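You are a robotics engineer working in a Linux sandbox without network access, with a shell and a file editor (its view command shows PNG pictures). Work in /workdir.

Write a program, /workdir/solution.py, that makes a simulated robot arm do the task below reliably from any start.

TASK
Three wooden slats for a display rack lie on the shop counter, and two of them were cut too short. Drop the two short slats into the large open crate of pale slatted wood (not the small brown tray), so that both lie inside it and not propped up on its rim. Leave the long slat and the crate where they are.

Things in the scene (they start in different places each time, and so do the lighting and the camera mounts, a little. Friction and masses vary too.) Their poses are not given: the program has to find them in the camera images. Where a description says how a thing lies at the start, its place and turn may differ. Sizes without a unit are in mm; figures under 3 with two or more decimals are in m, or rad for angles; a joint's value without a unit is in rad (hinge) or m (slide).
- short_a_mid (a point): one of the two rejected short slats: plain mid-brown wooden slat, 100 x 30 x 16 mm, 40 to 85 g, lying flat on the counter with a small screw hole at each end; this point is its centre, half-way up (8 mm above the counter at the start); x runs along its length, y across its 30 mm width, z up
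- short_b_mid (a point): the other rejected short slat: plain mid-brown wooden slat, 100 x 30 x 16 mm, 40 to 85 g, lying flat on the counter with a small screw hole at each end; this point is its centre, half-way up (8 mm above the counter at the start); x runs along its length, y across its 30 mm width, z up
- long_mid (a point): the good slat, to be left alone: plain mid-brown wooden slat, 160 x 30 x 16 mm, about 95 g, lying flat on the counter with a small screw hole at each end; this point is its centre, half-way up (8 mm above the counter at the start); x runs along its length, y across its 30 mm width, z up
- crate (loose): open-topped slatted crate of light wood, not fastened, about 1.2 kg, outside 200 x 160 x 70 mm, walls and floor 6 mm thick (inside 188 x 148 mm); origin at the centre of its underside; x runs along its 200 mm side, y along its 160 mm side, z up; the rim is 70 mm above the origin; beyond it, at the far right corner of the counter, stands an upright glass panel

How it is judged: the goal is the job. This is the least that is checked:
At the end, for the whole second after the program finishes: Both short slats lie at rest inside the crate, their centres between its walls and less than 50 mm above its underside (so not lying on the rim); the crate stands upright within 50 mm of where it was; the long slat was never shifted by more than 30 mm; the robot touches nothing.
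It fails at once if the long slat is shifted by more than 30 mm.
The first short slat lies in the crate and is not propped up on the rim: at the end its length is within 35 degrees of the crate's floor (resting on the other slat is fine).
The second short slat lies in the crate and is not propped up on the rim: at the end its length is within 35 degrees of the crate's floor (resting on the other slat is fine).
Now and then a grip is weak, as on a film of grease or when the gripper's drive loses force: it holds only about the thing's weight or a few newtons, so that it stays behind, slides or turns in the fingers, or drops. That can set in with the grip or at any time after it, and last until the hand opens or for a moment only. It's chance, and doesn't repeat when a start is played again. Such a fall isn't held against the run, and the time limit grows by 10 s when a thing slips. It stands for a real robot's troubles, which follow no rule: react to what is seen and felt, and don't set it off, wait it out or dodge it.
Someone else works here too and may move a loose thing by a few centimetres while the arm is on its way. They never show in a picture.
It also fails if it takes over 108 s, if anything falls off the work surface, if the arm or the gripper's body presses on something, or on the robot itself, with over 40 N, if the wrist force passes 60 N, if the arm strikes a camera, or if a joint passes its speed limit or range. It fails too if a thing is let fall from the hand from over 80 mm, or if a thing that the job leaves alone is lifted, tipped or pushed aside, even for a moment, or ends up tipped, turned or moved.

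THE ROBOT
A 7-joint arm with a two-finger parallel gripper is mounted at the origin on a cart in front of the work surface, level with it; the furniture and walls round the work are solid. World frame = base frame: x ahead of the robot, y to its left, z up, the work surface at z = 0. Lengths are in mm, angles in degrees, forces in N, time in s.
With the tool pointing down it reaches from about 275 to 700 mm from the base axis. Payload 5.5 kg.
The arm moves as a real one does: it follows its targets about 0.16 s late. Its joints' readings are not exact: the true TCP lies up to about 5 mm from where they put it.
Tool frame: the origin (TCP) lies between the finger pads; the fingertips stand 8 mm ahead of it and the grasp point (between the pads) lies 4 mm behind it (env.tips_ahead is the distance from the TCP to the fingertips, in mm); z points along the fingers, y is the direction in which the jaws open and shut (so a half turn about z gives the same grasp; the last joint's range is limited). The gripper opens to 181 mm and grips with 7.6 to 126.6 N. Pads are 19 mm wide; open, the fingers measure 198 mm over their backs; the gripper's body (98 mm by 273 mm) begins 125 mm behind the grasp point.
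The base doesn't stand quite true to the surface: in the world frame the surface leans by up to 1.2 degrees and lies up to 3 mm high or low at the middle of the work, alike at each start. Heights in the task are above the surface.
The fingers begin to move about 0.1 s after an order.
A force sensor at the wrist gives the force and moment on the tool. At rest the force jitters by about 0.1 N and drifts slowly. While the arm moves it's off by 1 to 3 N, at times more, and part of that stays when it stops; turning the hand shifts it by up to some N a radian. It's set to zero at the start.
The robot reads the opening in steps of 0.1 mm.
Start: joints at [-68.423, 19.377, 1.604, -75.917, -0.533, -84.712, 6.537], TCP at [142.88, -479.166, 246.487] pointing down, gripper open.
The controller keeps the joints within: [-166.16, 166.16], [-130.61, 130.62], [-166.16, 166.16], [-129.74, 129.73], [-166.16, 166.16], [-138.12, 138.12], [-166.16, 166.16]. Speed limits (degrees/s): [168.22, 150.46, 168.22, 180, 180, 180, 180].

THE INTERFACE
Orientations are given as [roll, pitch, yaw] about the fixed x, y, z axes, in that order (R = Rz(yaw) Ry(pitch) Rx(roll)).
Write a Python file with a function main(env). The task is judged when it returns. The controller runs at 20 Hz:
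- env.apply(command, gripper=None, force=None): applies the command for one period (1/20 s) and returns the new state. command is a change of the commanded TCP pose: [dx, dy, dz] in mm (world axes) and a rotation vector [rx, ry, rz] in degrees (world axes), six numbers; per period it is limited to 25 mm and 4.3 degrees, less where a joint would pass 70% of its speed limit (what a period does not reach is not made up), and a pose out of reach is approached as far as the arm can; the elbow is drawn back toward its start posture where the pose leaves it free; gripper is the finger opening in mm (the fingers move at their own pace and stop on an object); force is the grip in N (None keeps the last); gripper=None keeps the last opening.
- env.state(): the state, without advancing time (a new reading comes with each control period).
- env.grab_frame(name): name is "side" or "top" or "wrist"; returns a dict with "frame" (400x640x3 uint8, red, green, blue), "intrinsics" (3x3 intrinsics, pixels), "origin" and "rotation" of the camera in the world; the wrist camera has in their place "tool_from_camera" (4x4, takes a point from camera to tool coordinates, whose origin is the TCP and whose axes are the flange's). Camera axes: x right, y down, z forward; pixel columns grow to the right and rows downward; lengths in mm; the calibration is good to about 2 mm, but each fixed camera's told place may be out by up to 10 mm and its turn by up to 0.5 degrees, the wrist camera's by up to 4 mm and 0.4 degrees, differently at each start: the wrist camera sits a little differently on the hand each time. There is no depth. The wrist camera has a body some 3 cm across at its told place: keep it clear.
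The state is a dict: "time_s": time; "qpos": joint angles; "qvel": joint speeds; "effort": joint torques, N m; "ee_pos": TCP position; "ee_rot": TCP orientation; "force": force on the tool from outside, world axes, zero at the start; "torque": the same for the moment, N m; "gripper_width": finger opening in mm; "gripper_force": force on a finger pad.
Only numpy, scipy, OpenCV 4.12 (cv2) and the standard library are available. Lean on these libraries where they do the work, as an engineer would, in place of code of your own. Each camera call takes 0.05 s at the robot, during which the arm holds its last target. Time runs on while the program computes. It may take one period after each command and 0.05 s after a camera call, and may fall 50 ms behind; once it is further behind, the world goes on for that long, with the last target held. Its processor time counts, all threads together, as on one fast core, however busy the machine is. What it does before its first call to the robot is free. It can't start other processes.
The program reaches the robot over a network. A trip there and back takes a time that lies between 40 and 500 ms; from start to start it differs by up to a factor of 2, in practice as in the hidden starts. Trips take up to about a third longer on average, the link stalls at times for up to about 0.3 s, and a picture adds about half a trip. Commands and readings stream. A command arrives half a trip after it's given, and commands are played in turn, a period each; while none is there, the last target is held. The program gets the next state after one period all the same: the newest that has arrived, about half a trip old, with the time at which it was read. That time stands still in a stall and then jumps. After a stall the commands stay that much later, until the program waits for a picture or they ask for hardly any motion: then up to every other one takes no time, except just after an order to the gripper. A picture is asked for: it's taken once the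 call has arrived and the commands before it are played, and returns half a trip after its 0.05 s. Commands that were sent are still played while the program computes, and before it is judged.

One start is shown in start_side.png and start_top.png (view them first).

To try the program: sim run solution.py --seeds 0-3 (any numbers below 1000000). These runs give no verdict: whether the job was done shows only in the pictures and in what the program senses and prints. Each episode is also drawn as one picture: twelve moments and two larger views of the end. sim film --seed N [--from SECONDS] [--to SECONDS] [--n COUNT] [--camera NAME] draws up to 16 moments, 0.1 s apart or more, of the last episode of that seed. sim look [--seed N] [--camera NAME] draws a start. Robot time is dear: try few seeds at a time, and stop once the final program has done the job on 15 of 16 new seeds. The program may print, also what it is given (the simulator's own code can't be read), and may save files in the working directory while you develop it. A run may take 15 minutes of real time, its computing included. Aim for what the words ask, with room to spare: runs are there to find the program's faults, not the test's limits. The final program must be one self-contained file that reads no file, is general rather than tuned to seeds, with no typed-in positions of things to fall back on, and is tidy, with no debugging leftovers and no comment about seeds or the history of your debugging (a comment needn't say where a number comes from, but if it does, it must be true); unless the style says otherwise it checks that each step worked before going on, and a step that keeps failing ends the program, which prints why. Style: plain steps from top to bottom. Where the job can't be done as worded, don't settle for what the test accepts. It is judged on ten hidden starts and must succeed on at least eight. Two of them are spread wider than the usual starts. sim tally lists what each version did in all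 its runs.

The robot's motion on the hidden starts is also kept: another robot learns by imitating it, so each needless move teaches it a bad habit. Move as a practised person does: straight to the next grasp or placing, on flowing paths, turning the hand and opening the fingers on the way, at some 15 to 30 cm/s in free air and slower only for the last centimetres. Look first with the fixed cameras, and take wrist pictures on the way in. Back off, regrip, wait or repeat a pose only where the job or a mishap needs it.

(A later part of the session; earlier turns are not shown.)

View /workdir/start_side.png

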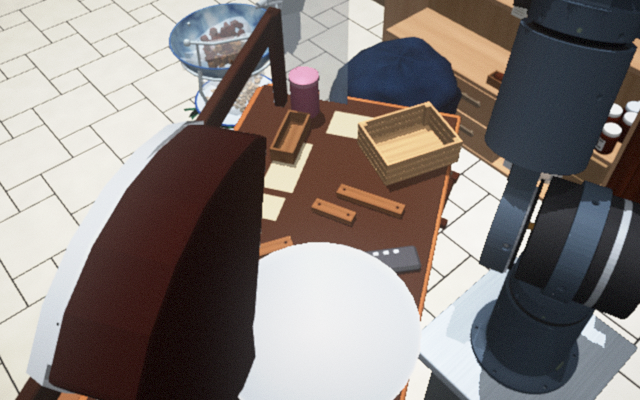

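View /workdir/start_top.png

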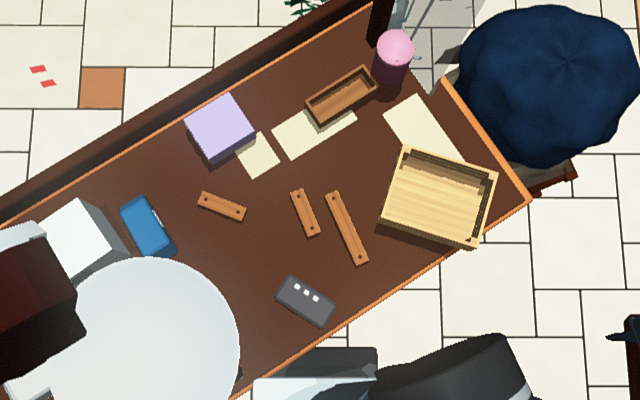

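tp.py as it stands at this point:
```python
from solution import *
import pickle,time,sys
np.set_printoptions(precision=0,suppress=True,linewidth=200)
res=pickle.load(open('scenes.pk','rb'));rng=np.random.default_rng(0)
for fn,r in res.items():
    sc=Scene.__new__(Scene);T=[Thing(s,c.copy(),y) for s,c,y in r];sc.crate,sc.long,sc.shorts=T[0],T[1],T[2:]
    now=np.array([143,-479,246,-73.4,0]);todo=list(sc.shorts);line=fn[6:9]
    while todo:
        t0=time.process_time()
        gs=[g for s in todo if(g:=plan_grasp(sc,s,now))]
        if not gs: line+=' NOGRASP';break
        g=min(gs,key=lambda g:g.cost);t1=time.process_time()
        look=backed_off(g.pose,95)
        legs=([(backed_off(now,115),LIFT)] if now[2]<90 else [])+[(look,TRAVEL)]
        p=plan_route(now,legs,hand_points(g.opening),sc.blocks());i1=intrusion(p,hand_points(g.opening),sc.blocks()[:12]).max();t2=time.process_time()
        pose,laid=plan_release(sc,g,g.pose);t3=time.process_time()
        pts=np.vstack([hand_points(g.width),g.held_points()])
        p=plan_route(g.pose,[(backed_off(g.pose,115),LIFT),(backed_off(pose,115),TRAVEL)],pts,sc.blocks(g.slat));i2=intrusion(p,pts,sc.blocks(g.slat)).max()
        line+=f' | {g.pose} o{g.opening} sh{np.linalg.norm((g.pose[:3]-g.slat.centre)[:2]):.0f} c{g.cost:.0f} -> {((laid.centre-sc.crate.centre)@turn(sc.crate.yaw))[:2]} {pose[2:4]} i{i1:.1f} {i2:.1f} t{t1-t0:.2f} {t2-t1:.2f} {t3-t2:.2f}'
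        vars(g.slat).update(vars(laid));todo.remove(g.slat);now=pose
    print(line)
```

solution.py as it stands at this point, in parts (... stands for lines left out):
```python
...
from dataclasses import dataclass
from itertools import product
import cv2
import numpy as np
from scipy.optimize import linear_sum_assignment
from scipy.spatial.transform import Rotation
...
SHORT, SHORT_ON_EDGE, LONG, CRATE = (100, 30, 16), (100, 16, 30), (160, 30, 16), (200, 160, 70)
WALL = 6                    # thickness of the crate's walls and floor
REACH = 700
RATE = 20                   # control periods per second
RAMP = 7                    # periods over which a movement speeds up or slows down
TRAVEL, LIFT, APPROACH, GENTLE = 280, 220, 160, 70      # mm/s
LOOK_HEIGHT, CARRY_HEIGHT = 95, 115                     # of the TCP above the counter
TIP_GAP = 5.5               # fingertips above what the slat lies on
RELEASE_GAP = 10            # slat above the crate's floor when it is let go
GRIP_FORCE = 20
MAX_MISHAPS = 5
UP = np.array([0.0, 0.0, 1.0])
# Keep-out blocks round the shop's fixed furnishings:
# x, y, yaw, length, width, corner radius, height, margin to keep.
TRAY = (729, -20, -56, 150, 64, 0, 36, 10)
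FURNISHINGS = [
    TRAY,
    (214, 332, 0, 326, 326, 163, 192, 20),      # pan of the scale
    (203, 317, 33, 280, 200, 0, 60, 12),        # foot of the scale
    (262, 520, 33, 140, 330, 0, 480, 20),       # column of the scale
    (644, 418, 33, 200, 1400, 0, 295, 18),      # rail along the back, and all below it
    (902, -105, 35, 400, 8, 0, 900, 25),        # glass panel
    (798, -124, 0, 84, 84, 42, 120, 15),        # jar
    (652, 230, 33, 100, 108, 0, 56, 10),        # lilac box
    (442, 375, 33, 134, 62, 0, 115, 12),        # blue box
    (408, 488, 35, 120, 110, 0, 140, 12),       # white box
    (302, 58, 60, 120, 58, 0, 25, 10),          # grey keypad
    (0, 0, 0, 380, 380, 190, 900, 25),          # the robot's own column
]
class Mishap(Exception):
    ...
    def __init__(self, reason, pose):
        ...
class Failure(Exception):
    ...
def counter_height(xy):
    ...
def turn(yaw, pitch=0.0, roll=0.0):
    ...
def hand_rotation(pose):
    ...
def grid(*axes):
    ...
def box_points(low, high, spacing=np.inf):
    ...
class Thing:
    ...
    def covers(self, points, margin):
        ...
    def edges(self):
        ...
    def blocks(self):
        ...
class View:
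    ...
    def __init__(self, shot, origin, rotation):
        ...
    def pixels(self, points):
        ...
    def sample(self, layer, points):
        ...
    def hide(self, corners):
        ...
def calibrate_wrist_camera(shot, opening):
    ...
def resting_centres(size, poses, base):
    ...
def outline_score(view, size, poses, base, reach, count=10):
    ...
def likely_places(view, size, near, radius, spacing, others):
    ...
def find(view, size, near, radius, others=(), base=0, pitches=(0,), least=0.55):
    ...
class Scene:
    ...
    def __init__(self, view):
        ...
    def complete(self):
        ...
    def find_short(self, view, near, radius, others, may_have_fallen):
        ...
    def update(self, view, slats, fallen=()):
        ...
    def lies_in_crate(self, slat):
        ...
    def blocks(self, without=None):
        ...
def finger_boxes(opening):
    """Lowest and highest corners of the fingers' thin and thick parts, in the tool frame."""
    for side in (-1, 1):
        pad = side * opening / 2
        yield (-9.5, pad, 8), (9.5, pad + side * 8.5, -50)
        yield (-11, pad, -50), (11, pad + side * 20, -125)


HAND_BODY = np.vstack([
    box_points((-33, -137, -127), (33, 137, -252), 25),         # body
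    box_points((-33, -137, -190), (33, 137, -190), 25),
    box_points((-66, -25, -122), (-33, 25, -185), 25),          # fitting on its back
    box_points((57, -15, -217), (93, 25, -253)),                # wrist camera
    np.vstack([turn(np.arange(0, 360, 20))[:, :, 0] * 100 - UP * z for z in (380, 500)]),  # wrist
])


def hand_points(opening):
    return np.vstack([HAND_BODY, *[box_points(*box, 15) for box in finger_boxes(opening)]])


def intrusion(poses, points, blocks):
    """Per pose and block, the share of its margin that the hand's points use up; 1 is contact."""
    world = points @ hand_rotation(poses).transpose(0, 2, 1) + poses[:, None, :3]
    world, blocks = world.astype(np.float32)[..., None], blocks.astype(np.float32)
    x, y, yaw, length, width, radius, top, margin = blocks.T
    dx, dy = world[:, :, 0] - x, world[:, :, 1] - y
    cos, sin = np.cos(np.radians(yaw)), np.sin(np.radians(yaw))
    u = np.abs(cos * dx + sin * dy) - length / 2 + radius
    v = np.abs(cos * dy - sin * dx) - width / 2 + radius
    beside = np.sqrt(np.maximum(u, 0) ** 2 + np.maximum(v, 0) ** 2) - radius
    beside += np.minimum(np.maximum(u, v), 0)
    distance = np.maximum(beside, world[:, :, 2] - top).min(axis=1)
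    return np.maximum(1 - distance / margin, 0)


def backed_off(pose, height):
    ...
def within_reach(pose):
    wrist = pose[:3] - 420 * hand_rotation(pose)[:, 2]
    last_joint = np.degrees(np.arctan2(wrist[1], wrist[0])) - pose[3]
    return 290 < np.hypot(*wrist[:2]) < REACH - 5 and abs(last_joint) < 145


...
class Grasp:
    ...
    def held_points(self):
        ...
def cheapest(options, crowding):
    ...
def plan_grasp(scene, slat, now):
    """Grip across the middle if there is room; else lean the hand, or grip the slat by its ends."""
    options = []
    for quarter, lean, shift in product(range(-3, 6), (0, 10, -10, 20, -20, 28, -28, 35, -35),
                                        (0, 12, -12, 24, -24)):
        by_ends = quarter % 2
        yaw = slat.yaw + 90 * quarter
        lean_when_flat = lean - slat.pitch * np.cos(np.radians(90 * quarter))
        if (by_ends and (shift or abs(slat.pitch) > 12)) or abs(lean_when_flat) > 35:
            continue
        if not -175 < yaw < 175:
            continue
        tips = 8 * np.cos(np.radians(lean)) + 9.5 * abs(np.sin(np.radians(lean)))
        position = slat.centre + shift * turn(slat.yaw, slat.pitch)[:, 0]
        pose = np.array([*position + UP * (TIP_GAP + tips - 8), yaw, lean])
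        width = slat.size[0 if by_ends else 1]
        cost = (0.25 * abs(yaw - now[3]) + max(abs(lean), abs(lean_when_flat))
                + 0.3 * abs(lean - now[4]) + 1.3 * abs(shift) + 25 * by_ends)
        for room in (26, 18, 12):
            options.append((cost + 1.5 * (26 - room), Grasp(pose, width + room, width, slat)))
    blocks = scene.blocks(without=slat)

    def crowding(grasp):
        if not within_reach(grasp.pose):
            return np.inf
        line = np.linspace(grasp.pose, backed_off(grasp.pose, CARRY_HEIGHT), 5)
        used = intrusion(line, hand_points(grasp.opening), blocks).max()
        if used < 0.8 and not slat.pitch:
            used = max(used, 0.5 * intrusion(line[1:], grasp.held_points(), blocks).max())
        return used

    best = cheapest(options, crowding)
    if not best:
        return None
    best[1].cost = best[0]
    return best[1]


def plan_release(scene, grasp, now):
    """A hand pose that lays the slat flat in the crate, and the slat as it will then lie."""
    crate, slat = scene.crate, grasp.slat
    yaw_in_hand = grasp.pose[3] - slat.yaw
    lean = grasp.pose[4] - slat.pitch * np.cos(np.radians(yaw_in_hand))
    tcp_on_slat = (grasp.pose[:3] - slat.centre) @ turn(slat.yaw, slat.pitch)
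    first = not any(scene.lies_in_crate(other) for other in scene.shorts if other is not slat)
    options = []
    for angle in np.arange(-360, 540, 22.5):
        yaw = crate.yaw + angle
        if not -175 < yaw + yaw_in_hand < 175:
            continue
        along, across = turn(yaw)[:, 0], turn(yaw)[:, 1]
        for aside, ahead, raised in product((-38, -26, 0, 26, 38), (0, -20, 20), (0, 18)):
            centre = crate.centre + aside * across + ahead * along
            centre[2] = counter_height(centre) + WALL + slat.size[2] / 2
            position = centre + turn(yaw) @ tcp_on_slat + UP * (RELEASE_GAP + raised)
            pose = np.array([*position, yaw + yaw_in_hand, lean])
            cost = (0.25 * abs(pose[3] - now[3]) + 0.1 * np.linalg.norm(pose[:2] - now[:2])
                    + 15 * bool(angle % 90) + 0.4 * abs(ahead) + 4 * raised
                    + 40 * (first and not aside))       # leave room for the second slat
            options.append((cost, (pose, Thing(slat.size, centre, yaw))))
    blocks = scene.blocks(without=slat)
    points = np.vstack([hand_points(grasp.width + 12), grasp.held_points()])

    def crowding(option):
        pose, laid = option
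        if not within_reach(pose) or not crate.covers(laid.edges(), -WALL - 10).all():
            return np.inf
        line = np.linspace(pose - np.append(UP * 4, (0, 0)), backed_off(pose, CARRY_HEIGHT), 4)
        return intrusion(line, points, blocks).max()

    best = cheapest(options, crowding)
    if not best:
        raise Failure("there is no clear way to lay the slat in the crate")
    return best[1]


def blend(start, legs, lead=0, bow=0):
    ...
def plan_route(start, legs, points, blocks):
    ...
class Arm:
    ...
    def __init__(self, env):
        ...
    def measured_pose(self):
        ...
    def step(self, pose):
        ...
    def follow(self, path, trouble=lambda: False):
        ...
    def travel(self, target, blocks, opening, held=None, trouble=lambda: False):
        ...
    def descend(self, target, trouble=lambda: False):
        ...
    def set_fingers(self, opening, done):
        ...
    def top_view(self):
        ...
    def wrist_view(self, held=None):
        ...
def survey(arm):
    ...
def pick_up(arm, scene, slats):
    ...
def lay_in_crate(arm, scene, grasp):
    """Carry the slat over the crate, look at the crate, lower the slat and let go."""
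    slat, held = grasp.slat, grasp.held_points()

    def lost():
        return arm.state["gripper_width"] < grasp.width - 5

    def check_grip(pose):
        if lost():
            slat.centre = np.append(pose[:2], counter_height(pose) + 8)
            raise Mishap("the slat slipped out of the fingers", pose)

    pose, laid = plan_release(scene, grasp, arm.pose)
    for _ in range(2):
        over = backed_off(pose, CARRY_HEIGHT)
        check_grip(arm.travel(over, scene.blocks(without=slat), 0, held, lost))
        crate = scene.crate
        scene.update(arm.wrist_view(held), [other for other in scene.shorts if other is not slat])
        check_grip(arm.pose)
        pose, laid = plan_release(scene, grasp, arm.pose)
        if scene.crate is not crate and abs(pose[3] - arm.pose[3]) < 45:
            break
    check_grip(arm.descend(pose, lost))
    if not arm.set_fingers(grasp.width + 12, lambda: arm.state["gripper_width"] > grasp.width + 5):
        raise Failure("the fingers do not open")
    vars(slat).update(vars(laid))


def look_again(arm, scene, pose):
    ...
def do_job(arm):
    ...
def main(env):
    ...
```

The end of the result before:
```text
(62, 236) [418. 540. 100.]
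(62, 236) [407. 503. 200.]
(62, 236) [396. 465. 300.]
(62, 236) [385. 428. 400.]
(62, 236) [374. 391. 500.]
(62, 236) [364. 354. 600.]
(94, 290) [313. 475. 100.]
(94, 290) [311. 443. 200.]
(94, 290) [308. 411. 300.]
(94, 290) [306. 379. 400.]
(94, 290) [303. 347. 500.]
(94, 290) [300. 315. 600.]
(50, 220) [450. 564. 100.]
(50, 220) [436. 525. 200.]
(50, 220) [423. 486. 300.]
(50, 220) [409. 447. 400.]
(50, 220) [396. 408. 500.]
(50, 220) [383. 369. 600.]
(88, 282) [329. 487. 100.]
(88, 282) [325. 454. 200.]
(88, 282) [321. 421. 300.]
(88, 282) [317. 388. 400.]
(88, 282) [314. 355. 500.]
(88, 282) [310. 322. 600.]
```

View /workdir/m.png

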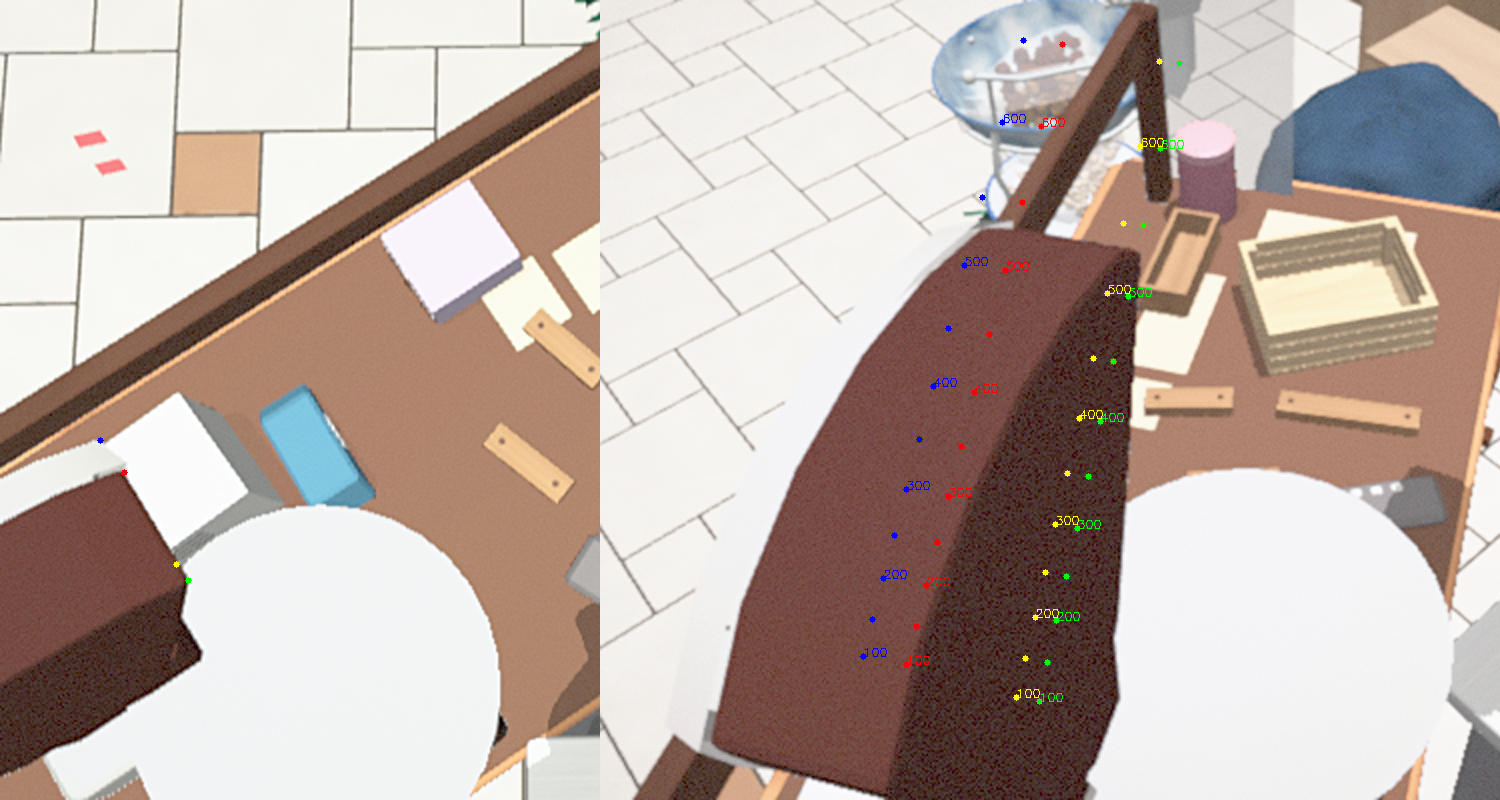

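```bash
cd /workdir; python3 - <<'E'
from solution import *
import pickle
o,l=pickle.load(open('sv.pk','rb'));k=pickle.load(open('data/k0.pk','rb'))+pickle.load(open('data/k1.pk','rb'))
ims=[]
for d,n in((o[3],'top'),(o[4],'top'),(k[0],'side'),(k[1],'side'),(k[6],'side'),(o[1],'top')):
    f=d[n];v=View(f,f['origin'],turn(*f['rotation'][::-1]));s=d['s'];im=cv2.resize(((f['frame'][:,:,::-1]/255)**.6*255).astype('u1'),None,fx=1.5,fy=1.5)
    print(s['ee_pos'].round(),s['qpos'].round())
    for z,c in((380,(0,0,255)),(450,(0,255,0)),(520,(255,0,0))):
        P=s['ee_pos']+UP*z+100*turn(np.arange(0,360,10))[:,:,0];cv2.polylines(im,[(v.pixels(P)*1.5).astype('i4')],True,c)
        cv2.circle(im,tuple((v.pixels(s['ee_pos']+UP*z)*1.5).astype(int)),3,c,-1)
    ims.append(im)
cv2.imwrite('m.png',np.vstack([np.hstack(ims[i:i+2]) for i in(0,2,4)]))
E
```

View /workdir/m.png

```text
[480. 100.  80.] [ 21.  27.  -4. -94.   2. -59. 106.]
[ 520. -110.  171.] [ -3.  27.  -5. -77.   2. -75. 112.]
[489. 211. 111.] [ 19.  25.  15. -90.  -7. -66. 104.]
[403. 213. 110.] [  33.   19.    2. -100.   -1.  -61.  133.]
[520. -12. 110.] [  7.  28.  -4. -86.   2. -66. 115.]
[450.  60. 246.] [  7.  11.   9. -86.  -2. -82.  76.]
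```

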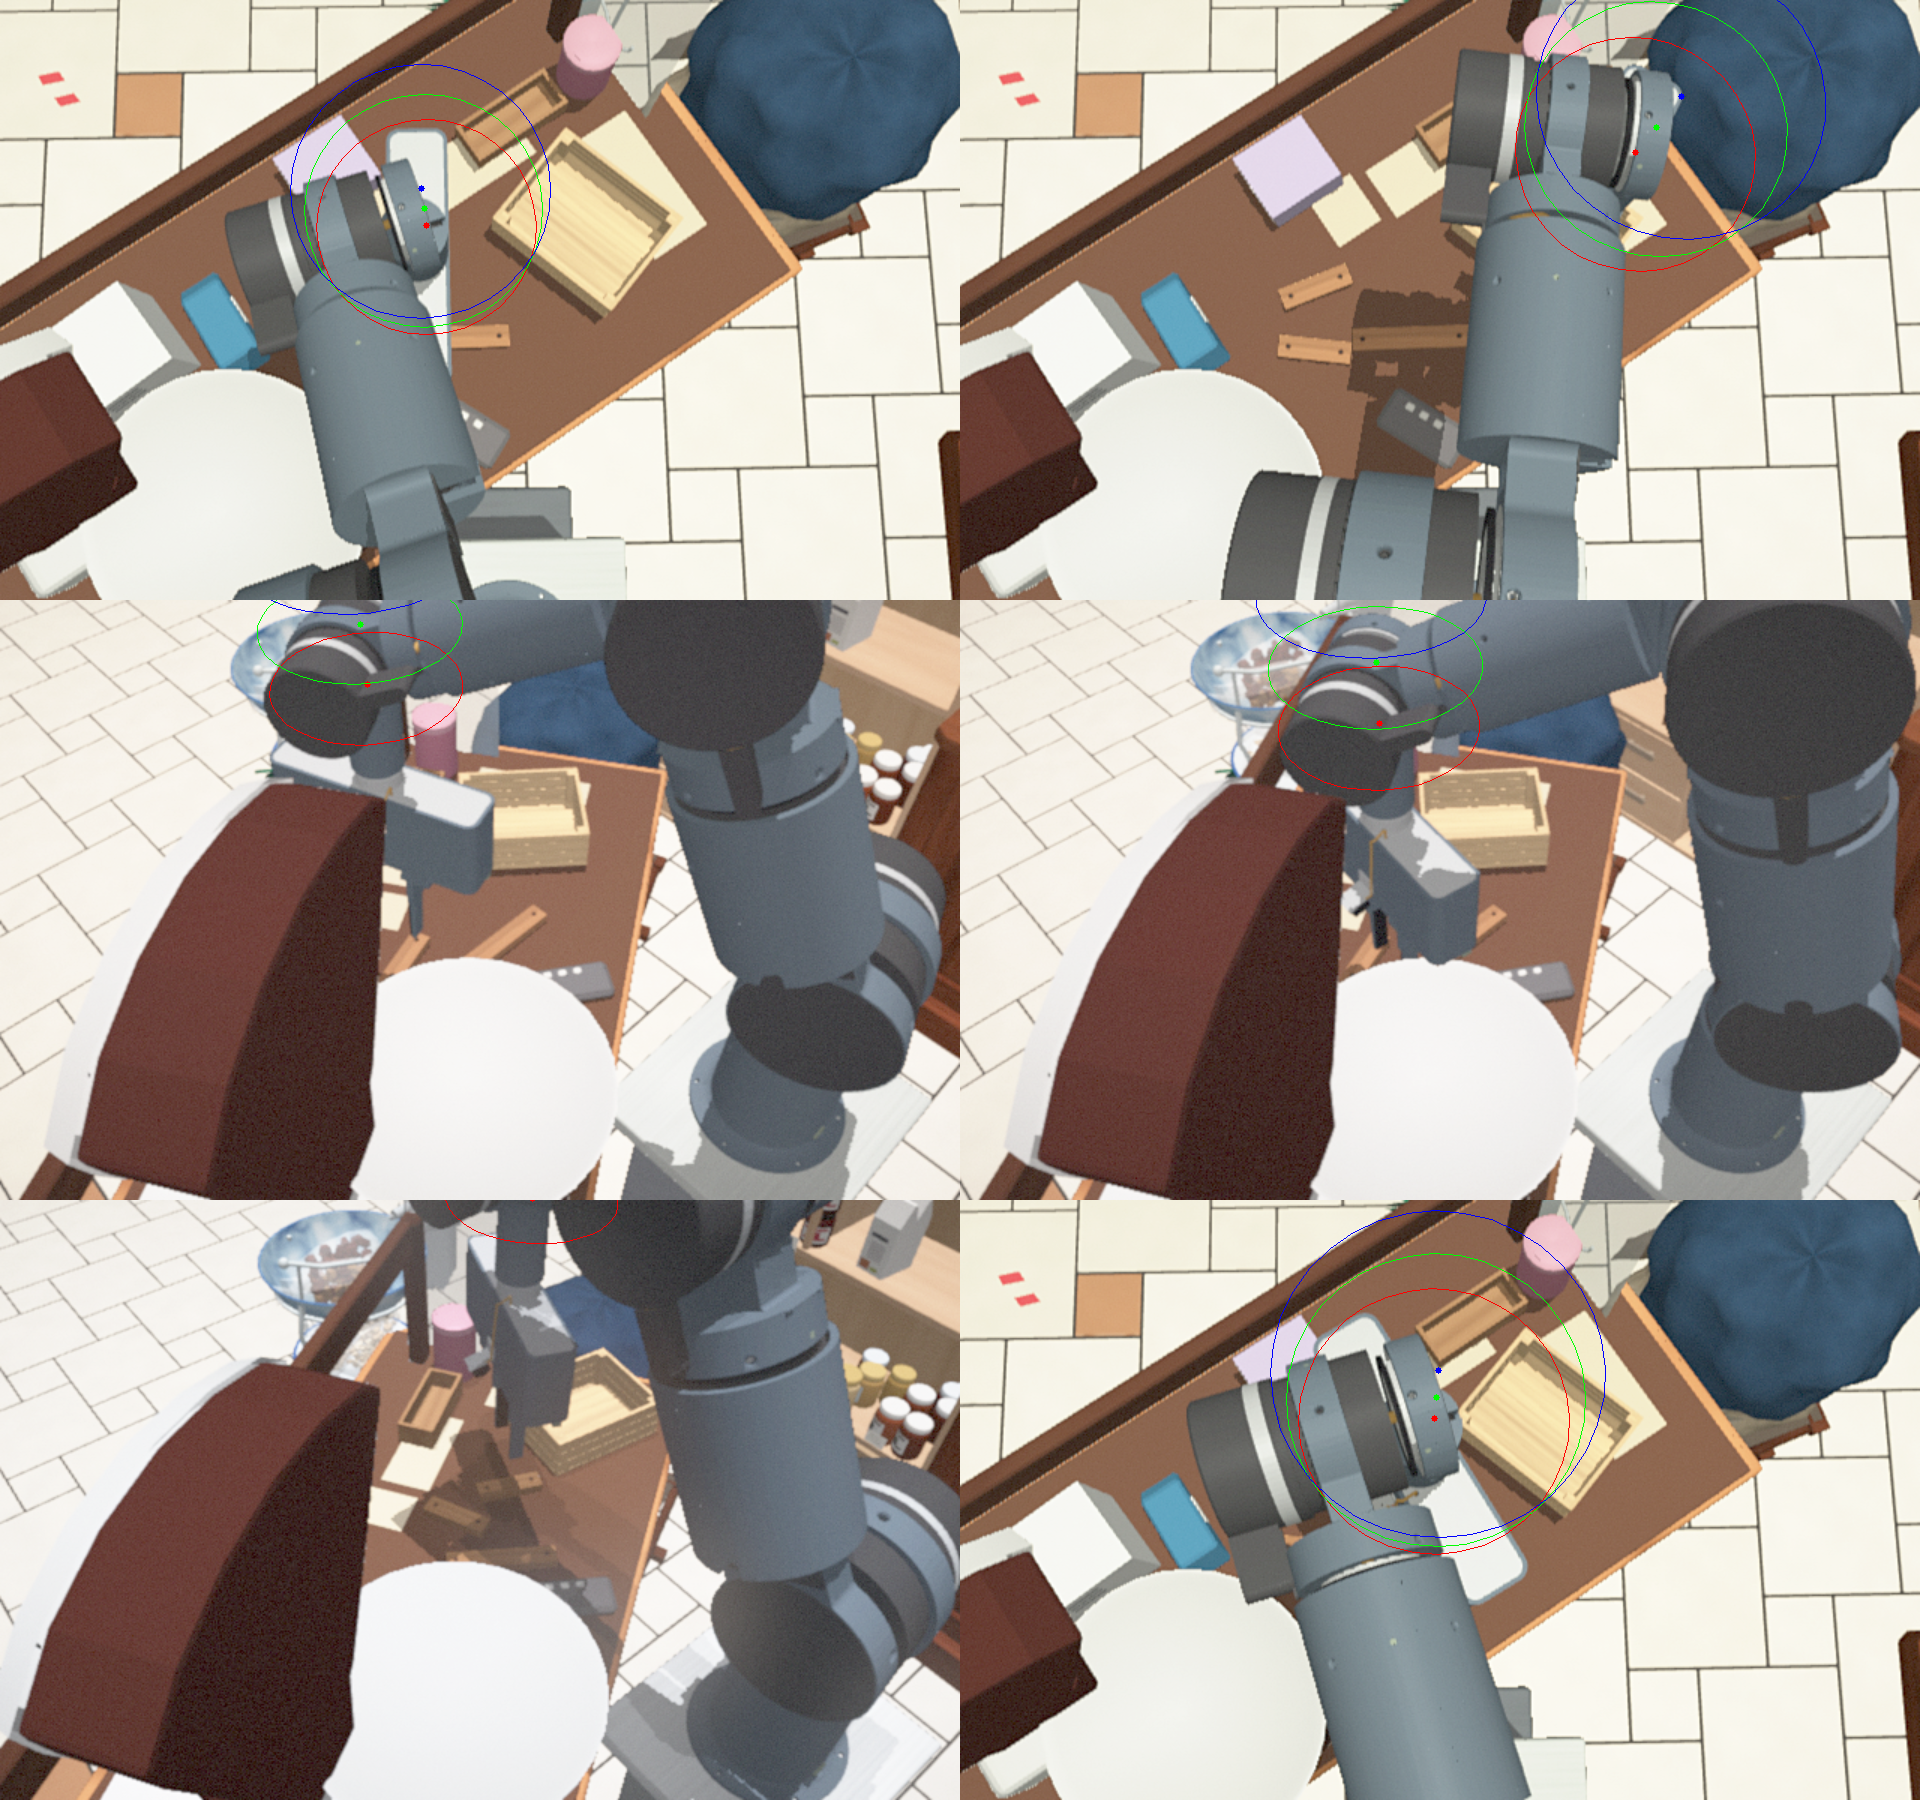

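```bash
cd /workdir; python3 - <<'E'
from solution import *
import pickle
from scipy.optimize import least_squares
np.set_printoptions(precision=1,suppress=True)
o,l=pickle.load(open('sv.pk','rb'));k=pickle.load(open('data/k0.pk','rb'))
# forward kinematics: S-R-S with sideways offsets
St=[d['s'] for d in o+k]+l[::8]
def fk(q,p):
    T=np.eye(3);x=np.array([0,0,p[0]]);fr=[]
    for i,(ax,sg) in enumerate(zip('zyzyzyz',(1,1,1,-1,1,-1,1))):
        T=T@Rotation.from_euler(ax,sg*q[i],degrees=True).as_matrix()
        fr.append((x.copy(),T.copy()))
        if i==1:x=x+T@[0,p[4],p[1]]
        if i==3:x=x+T@[p[7],p[5],p[2]]
        if i==5:x=x+T@[p[8],p[6],p[3]]
    return x,fr
r=least_squares(lambda p:np.concatenate([fk(s['qpos'],p)[0]-s['ee_pos'] for s in St]),[300,400,400,400,0,0,0,0,0]);print(r.x,abs(r.fun).max())
ims=[]
for d,n in((o[3],'top'),(k[0],'side'),(k[1],'side')):
    f=d[n];v=View(f,f['origin'],turn(*f['rotation'][::-1]));s=d['s'];im=cv2.resize(((f['frame'][:,:,::-1]/255)**.5*255).astype('u1'),None,fx=3,fy=3,interpolation=cv2.INTER_CUBIC)
    x,fr=fk(s['qpos'],r.x);w,T=fr[5];print(x,w,T[:,1],x-T[:,2]*r.x[3])
    c=x-T[:,2]*r.x[3]
    for L,col in((120,(0,0,255)),(145,(0,255,0)),(170,(255,0,0))):
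        a=np.radians(np.arange(0,360,10));P=c+L*T[:,1]+48*(np.cos(a)[:,None]*T[:,0]+np.sin(a)[:,None]*T[:,2]);cv2.polylines(im,[((v.pixels(P)+.5)*3).astype('i4')],True,col)
    for P in([302,338,530],[371,380,530],[392,396,530]):cv2.circle(im,tuple((v.pixels(np.array(P))*3).astype(int)),4,(0,255,255),-1)
    ims.append(im[100:900,100:950] if n=='top' else im[:800,400:950])
cv2.imwrite('m.png',np.hstack(ims))
E
```

View /workdir/m.png

```text
[321.5 430.7 352.7 448.   99.8 -89.  -63.8  -0.   -0. ] 7.773905963404104e-10
[479.7  99.6  80.3] [461.9 161.4 528.3] [-0.3  1.  -0. ] [479.9 100.2 528.3]
[489.2 211.1 110.5] [452.2 263.7 558.5] [-0.6  0.8 -0. ] [489.  211.5 558.6]
[402.6 212.8 110.3] [365.8 265.3 558.3] [-0.6  0.8 -0. ] [402.8 213.3 558.3]
```

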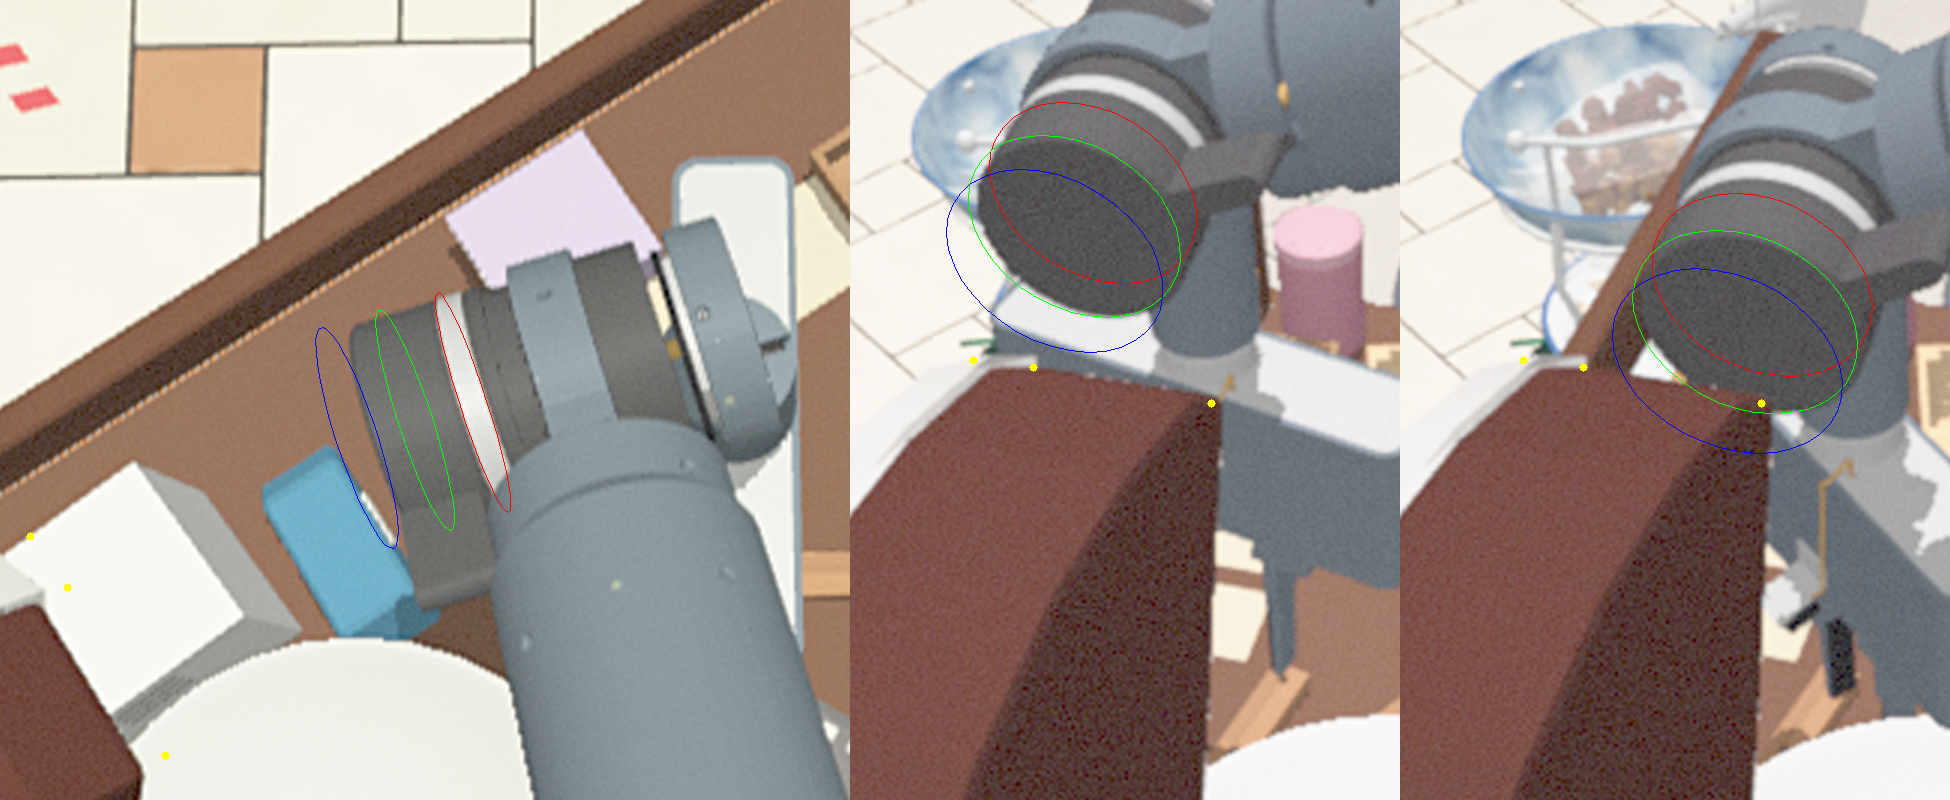

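```bash
cd /workdir; python3 - <<'E'
s=open('solution.py').read()
def rep(a,b):
    global s
    assert s.count(a)==1,(a,s.count(a));s=s.replace(a,b)
rep("(262, 520, 33, 140, 330, 0, 480, 20),       # column of the scale","(237, 538, 33, 110, 400, 0, 600, 25),       # head of the scale")
rep("""    np.vstack([turn(np.arange(0, 360, 20))[:, :, 0] * 100 - UP * z for z in (380, 500)]),  # wrist
])
""","""])
WRIST_BEHIND = 448          # from the TCP to the axis of the wrist joint
WRIST_HOUSING = np.vstack([                                     # forward, left, up from there
    box_points((-48, 153, -35), (48, 153, 35), 25),
    box_points((-48, -35, 0), (48, 153, 0), 30),
    box_points((-100, 110, 0), (0, 155, 0), 25),
])
""")
rep('''def intrusion(poses, points, blocks):
    """Per pose and block, the share of its margin that the hand's points use up; 1 is contact."""
    world = points @ hand_rotation(poses).transpose(0, 2, 1) + poses[:, None, :3]
''','''def wrist_points(poses, axes):
    """The wrist's housing, which juts out to the left, square to the forearm and the hand."""
    wrist = poses[:, :3] - WRIST_BEHIND * axes
    heading = np.degrees(np.arctan2(wrist[:, 1], wrist[:, 0])) + 8
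    forearm = turn(heading, 22)[:, :, 0]
    left = np.cross(forearm, axes)
    left /= np.linalg.norm(left, axis=1, keepdims=True)
    return wrist[:, None] + WRIST_HOUSING @ np.stack([forearm, left, np.cross(forearm, left)], 1)


def intrusion(poses, points, blocks):
    """Per pose and block, the share of its margin that the hand's points use up; 1 is contact."""
    rotations = hand_rotation(poses)
    world = np.hstack([points @ rotations.transpose(0, 2, 1) + poses[:, None, :3],
                       wrist_points(poses, rotations[:, :, 2])])
''')
rep("pose[:3] - 420 * hand","pose[:3] - WRIST_BEHIND * hand")
rep("pad + side * 20, -125","pad + side * 18, -125")
rep("(-38, -26, 0, 26, 38)","(-38, -27, 0, 27, 38)")
rep("hand_points(grasp.width + 12)","hand_points(grasp.width + 10)")
rep("arm.set_fingers(grasp.width + 12,","arm.set_fingers(grasp.width + 10,")
rep("+ 15 * bool(angle % 90) +","+ 10 * bool(angle % 180) + 15 * bool(angle % 90) +")
rep("25 * by_ends","40 * by_ends")
rep("(0, 10, -10, 20, -20, 28, -28, 35, -35)","range(-35, 36, 7)")
rep("(0, 12, -12, 24, -24)","range(-24, 25, 12)")
open('solution.py','w').write(s)
E
OMP_NUM_THREADS=1 python3 tp.py; cat > dbg.py <<'E'
from solution import *
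import pickle,sys
np.set_printoptions(precision=2,suppress=True,linewidth=200)
r=pickle.load(open('scenes.pk','rb'))['looks/%s.png'%sys.argv[1]];print(r)
sc=Scene.__new__(Scene);T=[Thing(s,c.copy(),y) for s,c,y in r];sc.crate,sc.long,sc.shorts=T[0],T[1],T[2:]
s=max(sc.shorts,key=lambda s:s.centre[1])
for q in range(4):
  for lean in(-28,-14,0,14,28):
    p=np.array([*s.centre+UP*7,s.yaw+90*q,lean]);I=intrusion(np.linspace(p,backed_off(p,115),5),hand_points(118 if q%2 else 48),sc.blocks(s)).max(0)
    print(p[3:],within_reach(p),{i:round(float(x),1) for i,x in enumerate(I) if x})
E
python3 dbg.py 131
```

```text
100 | [ 565.   17.   14. -116.    0.] o56 sh0 c11 -> [ -0. -27.] [  30. -115.] i0.0 0.0 t0.35 0.01 0.02 | [ 481.  194.   18. -112.   35.] o56 sh24 c118 -> [-20.  27.] [  33. -115.] i0.0 0.3 t0.24 0.01 0.03
101 | [ 639.   87.   16. -125.   14.] o56 sh0 c31 -> [-0. 27.] [  32. -116.] i0.0 0.0 t0.06 0.01 0.02 | [433. 216.  18. -86.  35.] o56 sh0 c49 -> [-20. -27.] [  34. -116.] i0.0 0.0 t0.04 0.01 0.03
102 | [ 588.  103.   14. -122.    0.] o56 sh0 c12 -> [ -0. -27.] [  29. -104.] i0.0 0.0 t0.02 0.01 0.02 | [ 435.  120.   16. -111.   14.] o56 sh0 c20 -> [ 0. 27.] [  31. -104.] i0.0 0.0 t0.01 0.01 0.03
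103 | [ 432.  -20.   14. -122.    0.] o56 sh0 c12 -> [ -0. -27.] [  30. -123.] i0.0 0.0 t0.03 0.01 0.02 | [ 427.  131.   16. -112.   21.] o56 sh0 c36 -> [ 0. 27.] [  33. -123.] i0.0 0.0 t0.03 0.01 0.03
104 | [ 456.  -21.   14. -145.    0.] o56 sh0 c18 -> [ -0. -27.] [  31. -119.] i0.0 0.0 t0.24 0.01 0.02 | [524. 277.  18. -98.  35.] o56 sh24 c192 -> [-20.  27.] [  34. -119.] i0.0 0.7 t0.23 0.01 0.03
105 | [ 425.   35.   14. -106.    0.] o56 sh0 c8 -> [  0. -27.] [  31. -114.] i0.0 0.0 t0.01 0.01 0.02 | [ 541.   21.   14. -109.    0.] o56 sh0 c1 -> [-0. 27.] [  31. -114.] i0.0 0.0 t0.01 0.01 0.02
106 | [446. 122.  14. -40.   0.] o126 sh0 c48 -> [  0. -38.] [ 31. -16.] i0.0 0.0 t0.05 0.01 0.02 | [410. 175.  14. -37.   0.] o126 sh0 c45 -> [0. 0.] [ 31. -16.] i0.0 0.0 t0.02 0.01 0.02
107 | [472.  47.  14. -80.   0.] o56 sh0 c2 -> [-38.   0.] [ 30. -29.] i0.0 0.0 t0.29 0.01 0.02 | [371. 212.  16. -15.  21.] o126 sh0 c164 -> [  0. -38.] [ 51. -29.] i0.0 0.7 t0.28 0.01 0.08
108 | [ 534.   55.   14. -100.    0.] o56 sh0 c7 -> [  0. -27.] [  30. -108.] i0.0 0.0 t0.05 0.01 0.02 | [ 479.  168.   17. -114.   28.] o56 sh0 c38 -> [ 0. 27.] [  33. -108.] i0.0 0.0 t0.04 0.01 0.02
109 | [ 450.  -42.   14. -108.    0.] o56 sh0 c9 -> [ -0. -27.] [  29. -134.] i0.0 0.0 t0.06 0.01 0.02 | [477. 206.  14. -42.   0.] o126 sh0 c86 -> [ 0. 27.] [ 29. -44.] i0.2 0.2 t0.07 0.01 0.02
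110 | [ 422.   29.   14. -105.    0.] o56 sh0 c8 -> [ -0. -27.] [  29. -113.] i0.0 0.0 t0.08 0.01 0.02 | [ 488.  226.   18. -100.   35.] o56 sh0 c60 -> [-20.  27.] [  32. -113.] i0.0 0.1 t0.08 0.01 0.02
111 | [465. 144.  14. -80.   0.] o56 sh0 c2 -> [ -0. -27.] [ 29. -89.] i0.0 0.0 t0.03 0.01 0.02 | [535. 167.  16. -92.  21.] o56 sh0 c28 -> [ 0. 27.] [31. 91.] i0.0 0.0 t0.02 0.01 0.05
112 | [ 427.   56.   15. -140.    7.] o56 sh0 c26 -> [ -0. -27.] [  32. -105.] i0.0 0.0 t0.01 0.02 0.02 | [ 515.  191.   16. -128.   14.] o56 sh0 c22 -> [ 0. 27.] [  32. -105.] i0.0 0.0 t0.01 0.01 0.03
113 | [543. 123.  14.  42.   0.] o56 sh0 c29 -> [-38.   0.] [ 30. -14.] i0.0 0.0 t0.09 0.01 0.03 | [500. 237.  14.   8.   0.] o126 sh0 c45 -> [38. -0.] [32. 76.] i0.0 0.0 t0.03 0.01 0.08
114 | [ 498.   41.   14. -112.    0.] o56 sh0 c10 -> [  0. -27.] [  29. -137.] i0.0 0.0 t0.01 0.01 0.02 | [400. 151.  15. -81.   7.] o56 sh0 c23 -> [-0. 27.] [  31. -137.] i0.0 0.0 t0.01 0.01 0.04
115 | [535. 182.  17. -89.  28.] o56 sh0 c40 -> [  0. -27.] [  34. -109.] i0.0 0.0 t0.08 0.01 0.02 | [403. 214.  16. -35.  14.] o126 sh0 c77 -> [ 0. 27.] [ 33. -19.] i0.0 0.0 t0.05 0.01 0.02
116 | [459. 172.  14. -70.   0.] o56 sh0 c1 -> [ -0. -27.] [  31. -100.] i0.0 0.0 t0.01 0.01 0.02 | [ 569.   53.   14. -121.    0.] o56 sh0 c5 -> [20. 27.] [  31. -100.] i0.0 0.1 t0.01 0.01 0.03
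117 | [ 592.   23.   14. -117.    0.] o56 sh0 c11 -> [ -0. -27.] [  30. -107.] i0.0 0.0 t0.01 0.01 0.02 | [ 530.  128.   14. -125.    0.] o56 sh0 c5 -> [ 0. 27.] [  30. -107.] i0.0 0.0 t0.01 0.01 0.02
118 | [478. 204.  15. -75.   7.] o56 sh0 c9 -> [-38.   0.] [ 31. -23.] i0.0 0.0 t0.01 0.01 0.02 | [548.  78.  14.  39.   0.] o56 sh0 c17 -> [27.  0.] [ 31. -23.] i0.0 0.0 t0.01 0.01 0.03
119 | [ 524.  112.   14. -126.    0.] o56 sh0 c13 -> [ -0. -27.] [  30. -116.] i0.0 0.0 t0.03 0.01 0.02 | [429. 161.  14. -36.   0.] o126 sh0 c60 -> [ 0. 27.] [ 30. -26.] i0.0 0.0 t0.04 0.01 0.02
120 | [488.   5.  14. -95.   0.] o56 sh0 c5 -> [-38.   0.] [ 30. -44.] i0.0 0.0 t0.01 0.01 0.02 | [ 505.  143.   14. -111.    0.] o56 sh0 c17 -> [27.  0.] [ 31. -44.] i0.0 0.0 t0.01 0.01 0.03
121 | [ 528.   52.   14. -104.    0.] o56 sh0 c8 -> [ -0. -27.] [ 29. -93.] i0.0 0.4 t0.01 0.01 0.02 | [ 478.  122.   14. -125.    0.] o56 sh0 c8 -> [ 0. 27.] [ 28. -93.] i0.0 0.0 t0.01 0.01 0.02
122 | [ 466.   98.   15. -136.    7.] o56 sh0 c25 -> [  0. -27.] [  31. -120.] i0.0 0.0 t0.23 0.01 0.02 | [438. 256.  15. -24.   7.] o126 sh0 c144 -> [-0. 27.] [ 31. -30.] i0.5 0.5 t0.23 0.01 0.02
123 | [ 452.   47.   14. -139.    0.] o56 sh0 c16 -> [ -0. -27.] [  31. -101.] i0.0 0.0 t0.01 0.01 0.02 | [ 559.   24.   14. -142.    0.] o56 sh0 c10 -> [ 0. 27.] [  30. -101.] i0.0 0.0 t0.01 0.01 0.03
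124 | [459.  30.  14. -94.   0.] o56 sh0 c5 -> [  0. -27.] [ 29. -99.] i0.0 0.0 t0.01 0.01 0.02 | [ 533.   72.   14. -103.    0.] o56 sh0 c1 -> [  0. -27.] [ 47. -99.] i0.0 0.0 t0.01 0.01 0.08
125 | [ 449.  103.   15. -134.    7.] o56 sh0 c24 -> [ -0. -27.] [  30. -100.] i0.0 0.0 t0.12 0.03 0.02 | [570. 159.  15.  12.  -7.] o126 sh0 c79 -> [ 0. 38.] [ 30. -10.] i0.0 0.0 t0.13 0.02 0.02
126 | [425. 193.  16. -83.  21.] o56 sh0 c30 -> [  0. -27.] [  34. -124.] i0.0 0.0 t0.12 0.03 0.02 | [534. 160.  14.  32.   0.] o126 sh0 c85 -> [ 0. 27.] [ 31. -34.] i0.0 0.0 t0.11 0.01 0.02
127 | [433.  53.  14. -97.   0.] o56 sh0 c6 -> [  0. -27.] [  30. -105.] i0.0 0.0 t0.01 0.01 0.02 | [538. 116.  15. -80.   7.] o56 sh0 c15 -> [ 0. 27.] [  30. -105.] i0.0 0.0 t0.01 0.01 0.02
128 | [424.  19.  14. -79.   0.] o56 sh0 c1 -> [ -0. -27.] [ 30. -89.] i0.0 0.0 t0.13 0.01 0.02 | [372. 228.  17. -29.  28.] o126 sh0 c96 -> [-38.  -0.] [ 50. -89.] i0.0 0.5 t0.12 0.01 0.06
129 | [584.  34.  14. -96.   0.] o56 sh0 c6 -> [  0. -27.] [  30. -112.] i0.0 0.4 t0.01 0.01 0.02 | [430. 122.  15. -98.   7.] o56 sh0 c13 -> [-0. 27.] [  30. -112.] i0.0 0.0 t0.01 0.01 0.02
130 | [ 446.  115.   14. -103.    0.] o56 sh0 c7 -> [  0. -27.] [  30. -123.] i0.0 0.0 t0.01 0.03 0.02 | [ 524.   -1.   14. -132.    0.] o56 sh0 c2 -> [-0. 27.] [  30. -123.] i0.0 0.0 t0.01 0.01 0.03
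131 | [414. 127.  15. -92.   7.] o56 sh0 c14 -> [ -0. -27.] [  32. -100.] i0.0 0.0 t0.21 0.03 0.03 NOGRASP
132 | [423.  -9.  14. -85.   0.] o56 sh0 c3 -> [  0. -27.] [  30. -116.] i0.0 0.0 t0.01 0.01 0.02 | [ 494.  148.   14. -102.    0.] o56 sh0 c3 -> [-0. 27.] [  29. -116.] i0.0 0.0 t0.01 0.01 0.02
133 | [429. -47.  14. -98.   0.] o56 sh0 c6 -> [ -0. -27.] [ 30. -89.] i0.0 0.0 t0.01 0.01 0.02 | [516.  52.  14. -99.   0.] o56 sh0 c3 -> [-20.  27.] [ 29. -89.] i0.0 0.1 t0.01 0.01 0.02
134 | [ 457.  -23.   14. -108.    0.] o56 sh0 c9 -> [  0. -27.] [  29. -125.] i0.0 0.0 t0.10 0.01 0.02 | [538. 183.  14.  10.   0.] o126 sh0 c74 -> [-0. 27.] [ 29. -35.] i0.0 0.0 t0.10 0.01 0.02
135 | [597. 136.  15.  21.  -7.] o126 sh0 c73 -> [  0. -27.] [ 32. -20.] i0.0 0.0 t0.22 0.01 0.02 | [390. 213.  16. -26.  21.] o126 sh0 c71 -> [  0. -38.] [ 52. -20.] i0.0 0.0 t0.09 0.01 0.07
136 | [ 499.  162.   14. -108.    0.] o56 sh0 c9 -> [ -0. -27.] [ 29. -99.] i0.0 0.0 t0.01 0.01 0.02 | [ 546.   88.   14. -122.    0.] o56 sh0 c6 -> [ 0. 27.] [ 29. -99.] i0.0 0.0 t0.01 0.01 0.02
137 | [ 451.   60.   14. -110.    0.] o56 sh0 c9 -> [ -0. -27.] [  31. -108.] i0.0 0.0 t0.01 0.01 0.02 | [572. 109.  14.  33.   0.] o56 sh0 c35 -> [ 0. 27.] [30. 72.] i0.0 0.0 t0.01 0.01 0.03
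138 | [569. 108.  16. -96.  14.] o56 sh0 c24 -> [ -0. -27.] [  33. -118.] i0.0 0.0 t0.07 0.01 0.02 | [ 479.  198.   18. -105.   35.] o56 sh12 c60 -> [-20.  27.] [  34. -118.] i0.0 0.0 t0.08 0.01 0.02
139 | [ 589.   -4.   14. -139.    0.] o56 sh0 c16 -> [ -0. -27.] [  30. -113.] i0.0 0.0 t0.01 0.01 0.02 | [533. 114.  14.  32.   0.] o56 sh0 c36 -> [ 0. 27.] [30. 67.] i0.0 0.0 t0.01 0.02 0.03
140 | [ 464.   84.   14. -131.    0.] o56 sh0 c14 -> [  0. -27.] [  30. -141.] i0.0 0.0 t0.16 0.01 0.02 | [510. 289.  15.  40.  -7.] o56 sh12 c170 -> [-0. 27.] [32. 39.] i0.6 0.7 t0.16 0.02 0.03
141 | [ 499.  191.   14. -114.    0.] o56 sh0 c23 -> [ -0. -27.] [  30. -129.] i0.1 0.1 t0.02 0.01 0.03 | [ 499.   76.   16. -140.   14.] o56 sh0 c21 -> [ 0. 27.] [  32. -129.] i0.0 0.0 t0.01 0.01 0.03
142 | [504.  80.  14. -62.   0.] o56 sh0 c3 -> [-38.  -0.] [29. -5.] i0.0 0.0 t0.26 0.01 0.02 | [488. 217.  14. -27.   0.] o126 sh0 c149 -> [  0. -38.] [48. -5.] i0.7 0.7 t0.26 0.01 0.08
143 | [ 540.   12.   14. -110.    0.] o56 sh0 c9 -> [ -0. -27.] [  30. -122.] i0.0 0.1 t0.22 0.01 0.02 | [420. 178.  16. -36.  21.] o118 sh0 c205 -> [-38.  -0.] [  50. -122.] i0.0 0.9 t0.21 0.01 0.07
144 | [ 564.   76.   15. -140.    7.] o56 sh0 c26 -> [-0. 27.] [  31. -103.] i0.0 0.0 t0.04 0.01 0.02 | [460. 200.  16. -90.  21.] o56 sh0 c37 -> [  0. -27.] [  33. -103.] i0.0 0.1 t0.03 0.01 0.03
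145 | [ 503.  189.   14. -107.    0.] o56 sh0 c14 -> [  0. -27.] [  31. -109.] i0.0 0.0 t0.02 0.01 0.02 | [428. 139.  16. -97.  14.] o56 sh0 c21 -> [-0. 27.] [  33. -109.] i0.0 0.0 t0.01 0.01 0.02
146 | [ 554.   76.   14. -117.    0.] o56 sh0 c11 -> [ 0. 27.] [  29. -104.] i0.0 0.0 t0.03 0.01 0.02 | [ 485.  186.   16. -104.   21.] o56 sh0 c27 -> [ -0. -27.] [  33. -104.] i0.0 0.0 t0.02 0.01 0.03
147 | [ 432.  -41.   14. -108.    0.] o56 sh0 c9 -> [  0. -27.] [  31. -126.] i0.0 0.0 t0.10 0.01 0.02 | [419. 199.  15.  -9.   7.] o126 sh0 c78 -> [ 0. 27.] [ 32. -36.] i0.0 0.0 t0.13 0.01 0.02
148 | [487. 117.  14.  23.   0.] o56 sh0 c24 -> [-38.   0.] [ 30. -10.] i0.0 0.0 t0.04 0.01 0.02 | [470. 224.  14.   2.   0.] o126 sh0 c43 -> [38. -0.] [31. 80.] i0.0 0.0 t0.02 0.01 0.08
149 | [ 423.  -18.   14. -102.    0.] o56 sh0 c7 -> [ -0. -27.] [ 30. -86.] i0.0 0.0 t0.01 0.01 0.02 | [ 506.   35.   14. -113.    0.] o56 sh0 c7 -> [-20.  27.] [ 29. -86.] i0.0 0.0 t0.01 0.01 0.03
150 | [ 496.   28.   15. -143.    7.] o56 sh0 c26 -> [  0. -27.] [ 31. -99.] i0.0 0.0 t0.01 0.01 0.02 | [545. 157.  14.  40.   0.] o56 sh0 c37 -> [-0. 27.] [30. 81.] i0.0 0.0 t0.01 0.01 0.03
151 | [554.  72.  14. -89.   0.] o56 sh0 c4 -> [  0. -27.] [  29. -109.] i0.0 0.4 t0.27 0.01 0.02 | [420. 249.  15. 163.  -7.] o112 sh0 c145 -> [ 0. 27.] [ 30. -19.] i0.0 0.0 t0.26 0.02 0.03
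152 | [489. -36.  14. -44.   0.] o126 sh0 c47 -> [  0. -38.] [30. -5.] i0.0 0.1 t0.19 0.01 0.02 | [513. 265.  18.  81. -35.] o56 sh12 c98 -> [-20. -27.] [51. 85.] i0.0 0.1 t0.22 0.01 0.07
153 | [484.  26.  14. -81.   0.] o56 sh0 c2 -> [-38.   0.] [ 28. -33.] i0.0 0.0 t0.02 0.01 0.02 | [537. 140.  16. -90.  14.] o56 sh0 c32 -> [ 25. -10.] [ 31. -55.] i0.0 0.0 t0.01 0.01 0.03
154 | [530. 160.  14.  45.   0.] o56 sh0 c30 -> [-38.  -0.] [ 30. -16.] i0.0 0.0 t0.04 0.01 0.02 | [599.  98.  17. -95.  28.] o56 sh0 c56 -> [  0. -27.] [  53. -106.] i0.0 0.0 t0.05 0.01 0.06
155 | [ 534.   38.   14. -108.    0.] o56 sh0 c9 -> [ -0. -27.] [  31. -100.] i0.0 0.0 t0.02 0.01 0.02 | [ 424.  140.   16. -100.   14.] o56 sh0 c18 -> [-0. 27.] [  32. -100.] i0.0 0.0 t0.01 0.01 0.03
156 | [ 493.  153.   14. -119.    0.] o56 sh0 c11 -> [  0. -27.] [  29. -127.] i0.0 0.0 t0.26 0.01 0.02 | [391. 203.  18. -90.  35.] o56 sh24 c115 -> [-20.  27.] [  33. -127.] i0.0 0.6 t0.23 0.01 0.03
157 | [525.  52.  14. -93.   0.] o56 sh0 c5 -> [  0. -27.] [ 30. -96.] i0.0 0.0 t0.01 0.01 0.02 | [492. 191.  14.  32.   0.] o56 sh0 c34 -> [-0. 27.] [29. 84.] i0.0 0.0 t0.01 0.01 0.03
158 | [413. 114.  14. -56.   0.] o56 sh0 c4 -> [-38.  -0.] [ 30. -31.] i0.0 0.0 t0.01 0.01 0.02 | [ 587.   50.   14. -100.    0.] o56 sh0 c17 -> [27. -0.] [ 31. -31.] i0.0 0.0 t0.01 0.01 0.03
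159 | [494.  16.  14. -96.   0.] o56 sh0 c6 -> [  0. -27.] [  31. -106.] i0.0 0.0 t0.01 0.01 0.02 | [523. 142.  14.  38.   0.] o56 sh0 c36 -> [-0. 27.] [30. 74.] i0.0 0.0 t0.01 0.01 0.03
[((200, 160, 70), array([ 500.8, -186.2,   35. ]), np.float64(-100.1725)), ((160, 30, 16), array([521.1, 152.7,   8. ]), np.float64(-107.084375)), ((100, 30, 16), array([509.5, 295.7,   8. ]), np.float64(-116.665)), ((100, 30, 16), array([414.3, 126.7,   8. ]), np.float64(-91.725))]
[-116.67  -28.  ] False {3: 0.4, 4: 6.5, 8: 1.3, 9: 1.6}
[-116.67  -14.  ] False {1: 0.4, 3: 0.5, 4: 4.6, 8: 0.0, 9: 0.1}
[-116.67    0.  ] False {1: 1.2, 3: 1.0, 4: 2.0}
[-116.67   14.  ] True {1: 1.9, 4: 0.5}
[-116.67   28.  ] True {1: 2.0}
[-26.67 -28.  ] True {1: 1.9, 3: 3.2, 4: 2.3, 8: 2.9, 9: 0.4}
[-26.67 -14.  ] True {1: 0.1, 3: 3.2, 4: 3.2, 8: 0.8}
[-26.67   0.  ] True {3: 1.0, 4: 4.1}
[-26.67  14.  ] True {4: 5.5}
[-26.67  28.  ] False {4: 6.5}
[ 63.33 -28.  ] True {1: 2.0}
[ 63.33 -14.  ] True {1: 1.9, 4: 0.5}
[63.33  0.  ] True {1: 1.2, 3: 1.0, 4: 2.0}
[63.33 14.  ] True {1: 0.4, 3: 0.5, 4: 4.6, 9: 0.1}
[63.33 28.  ] False {3: 0.4, 4: 6.5, 8: 1.3, 9: 1.6}
[153.33 -28.  ] False {4: 6.5}
[153.33 -14.  ] True {4: 5.5}
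[153.33   0.  ] True {3: 1.0, 4: 4.1}
[153.33  14.  ] True {1: 0.4, 3: 3.2, 4: 3.2, 8: 0.7}
[153.33  28.  ] True {1: 2.5, 3: 3.2, 4: 2.3, 8: 2.3, 9: 0.4}
```

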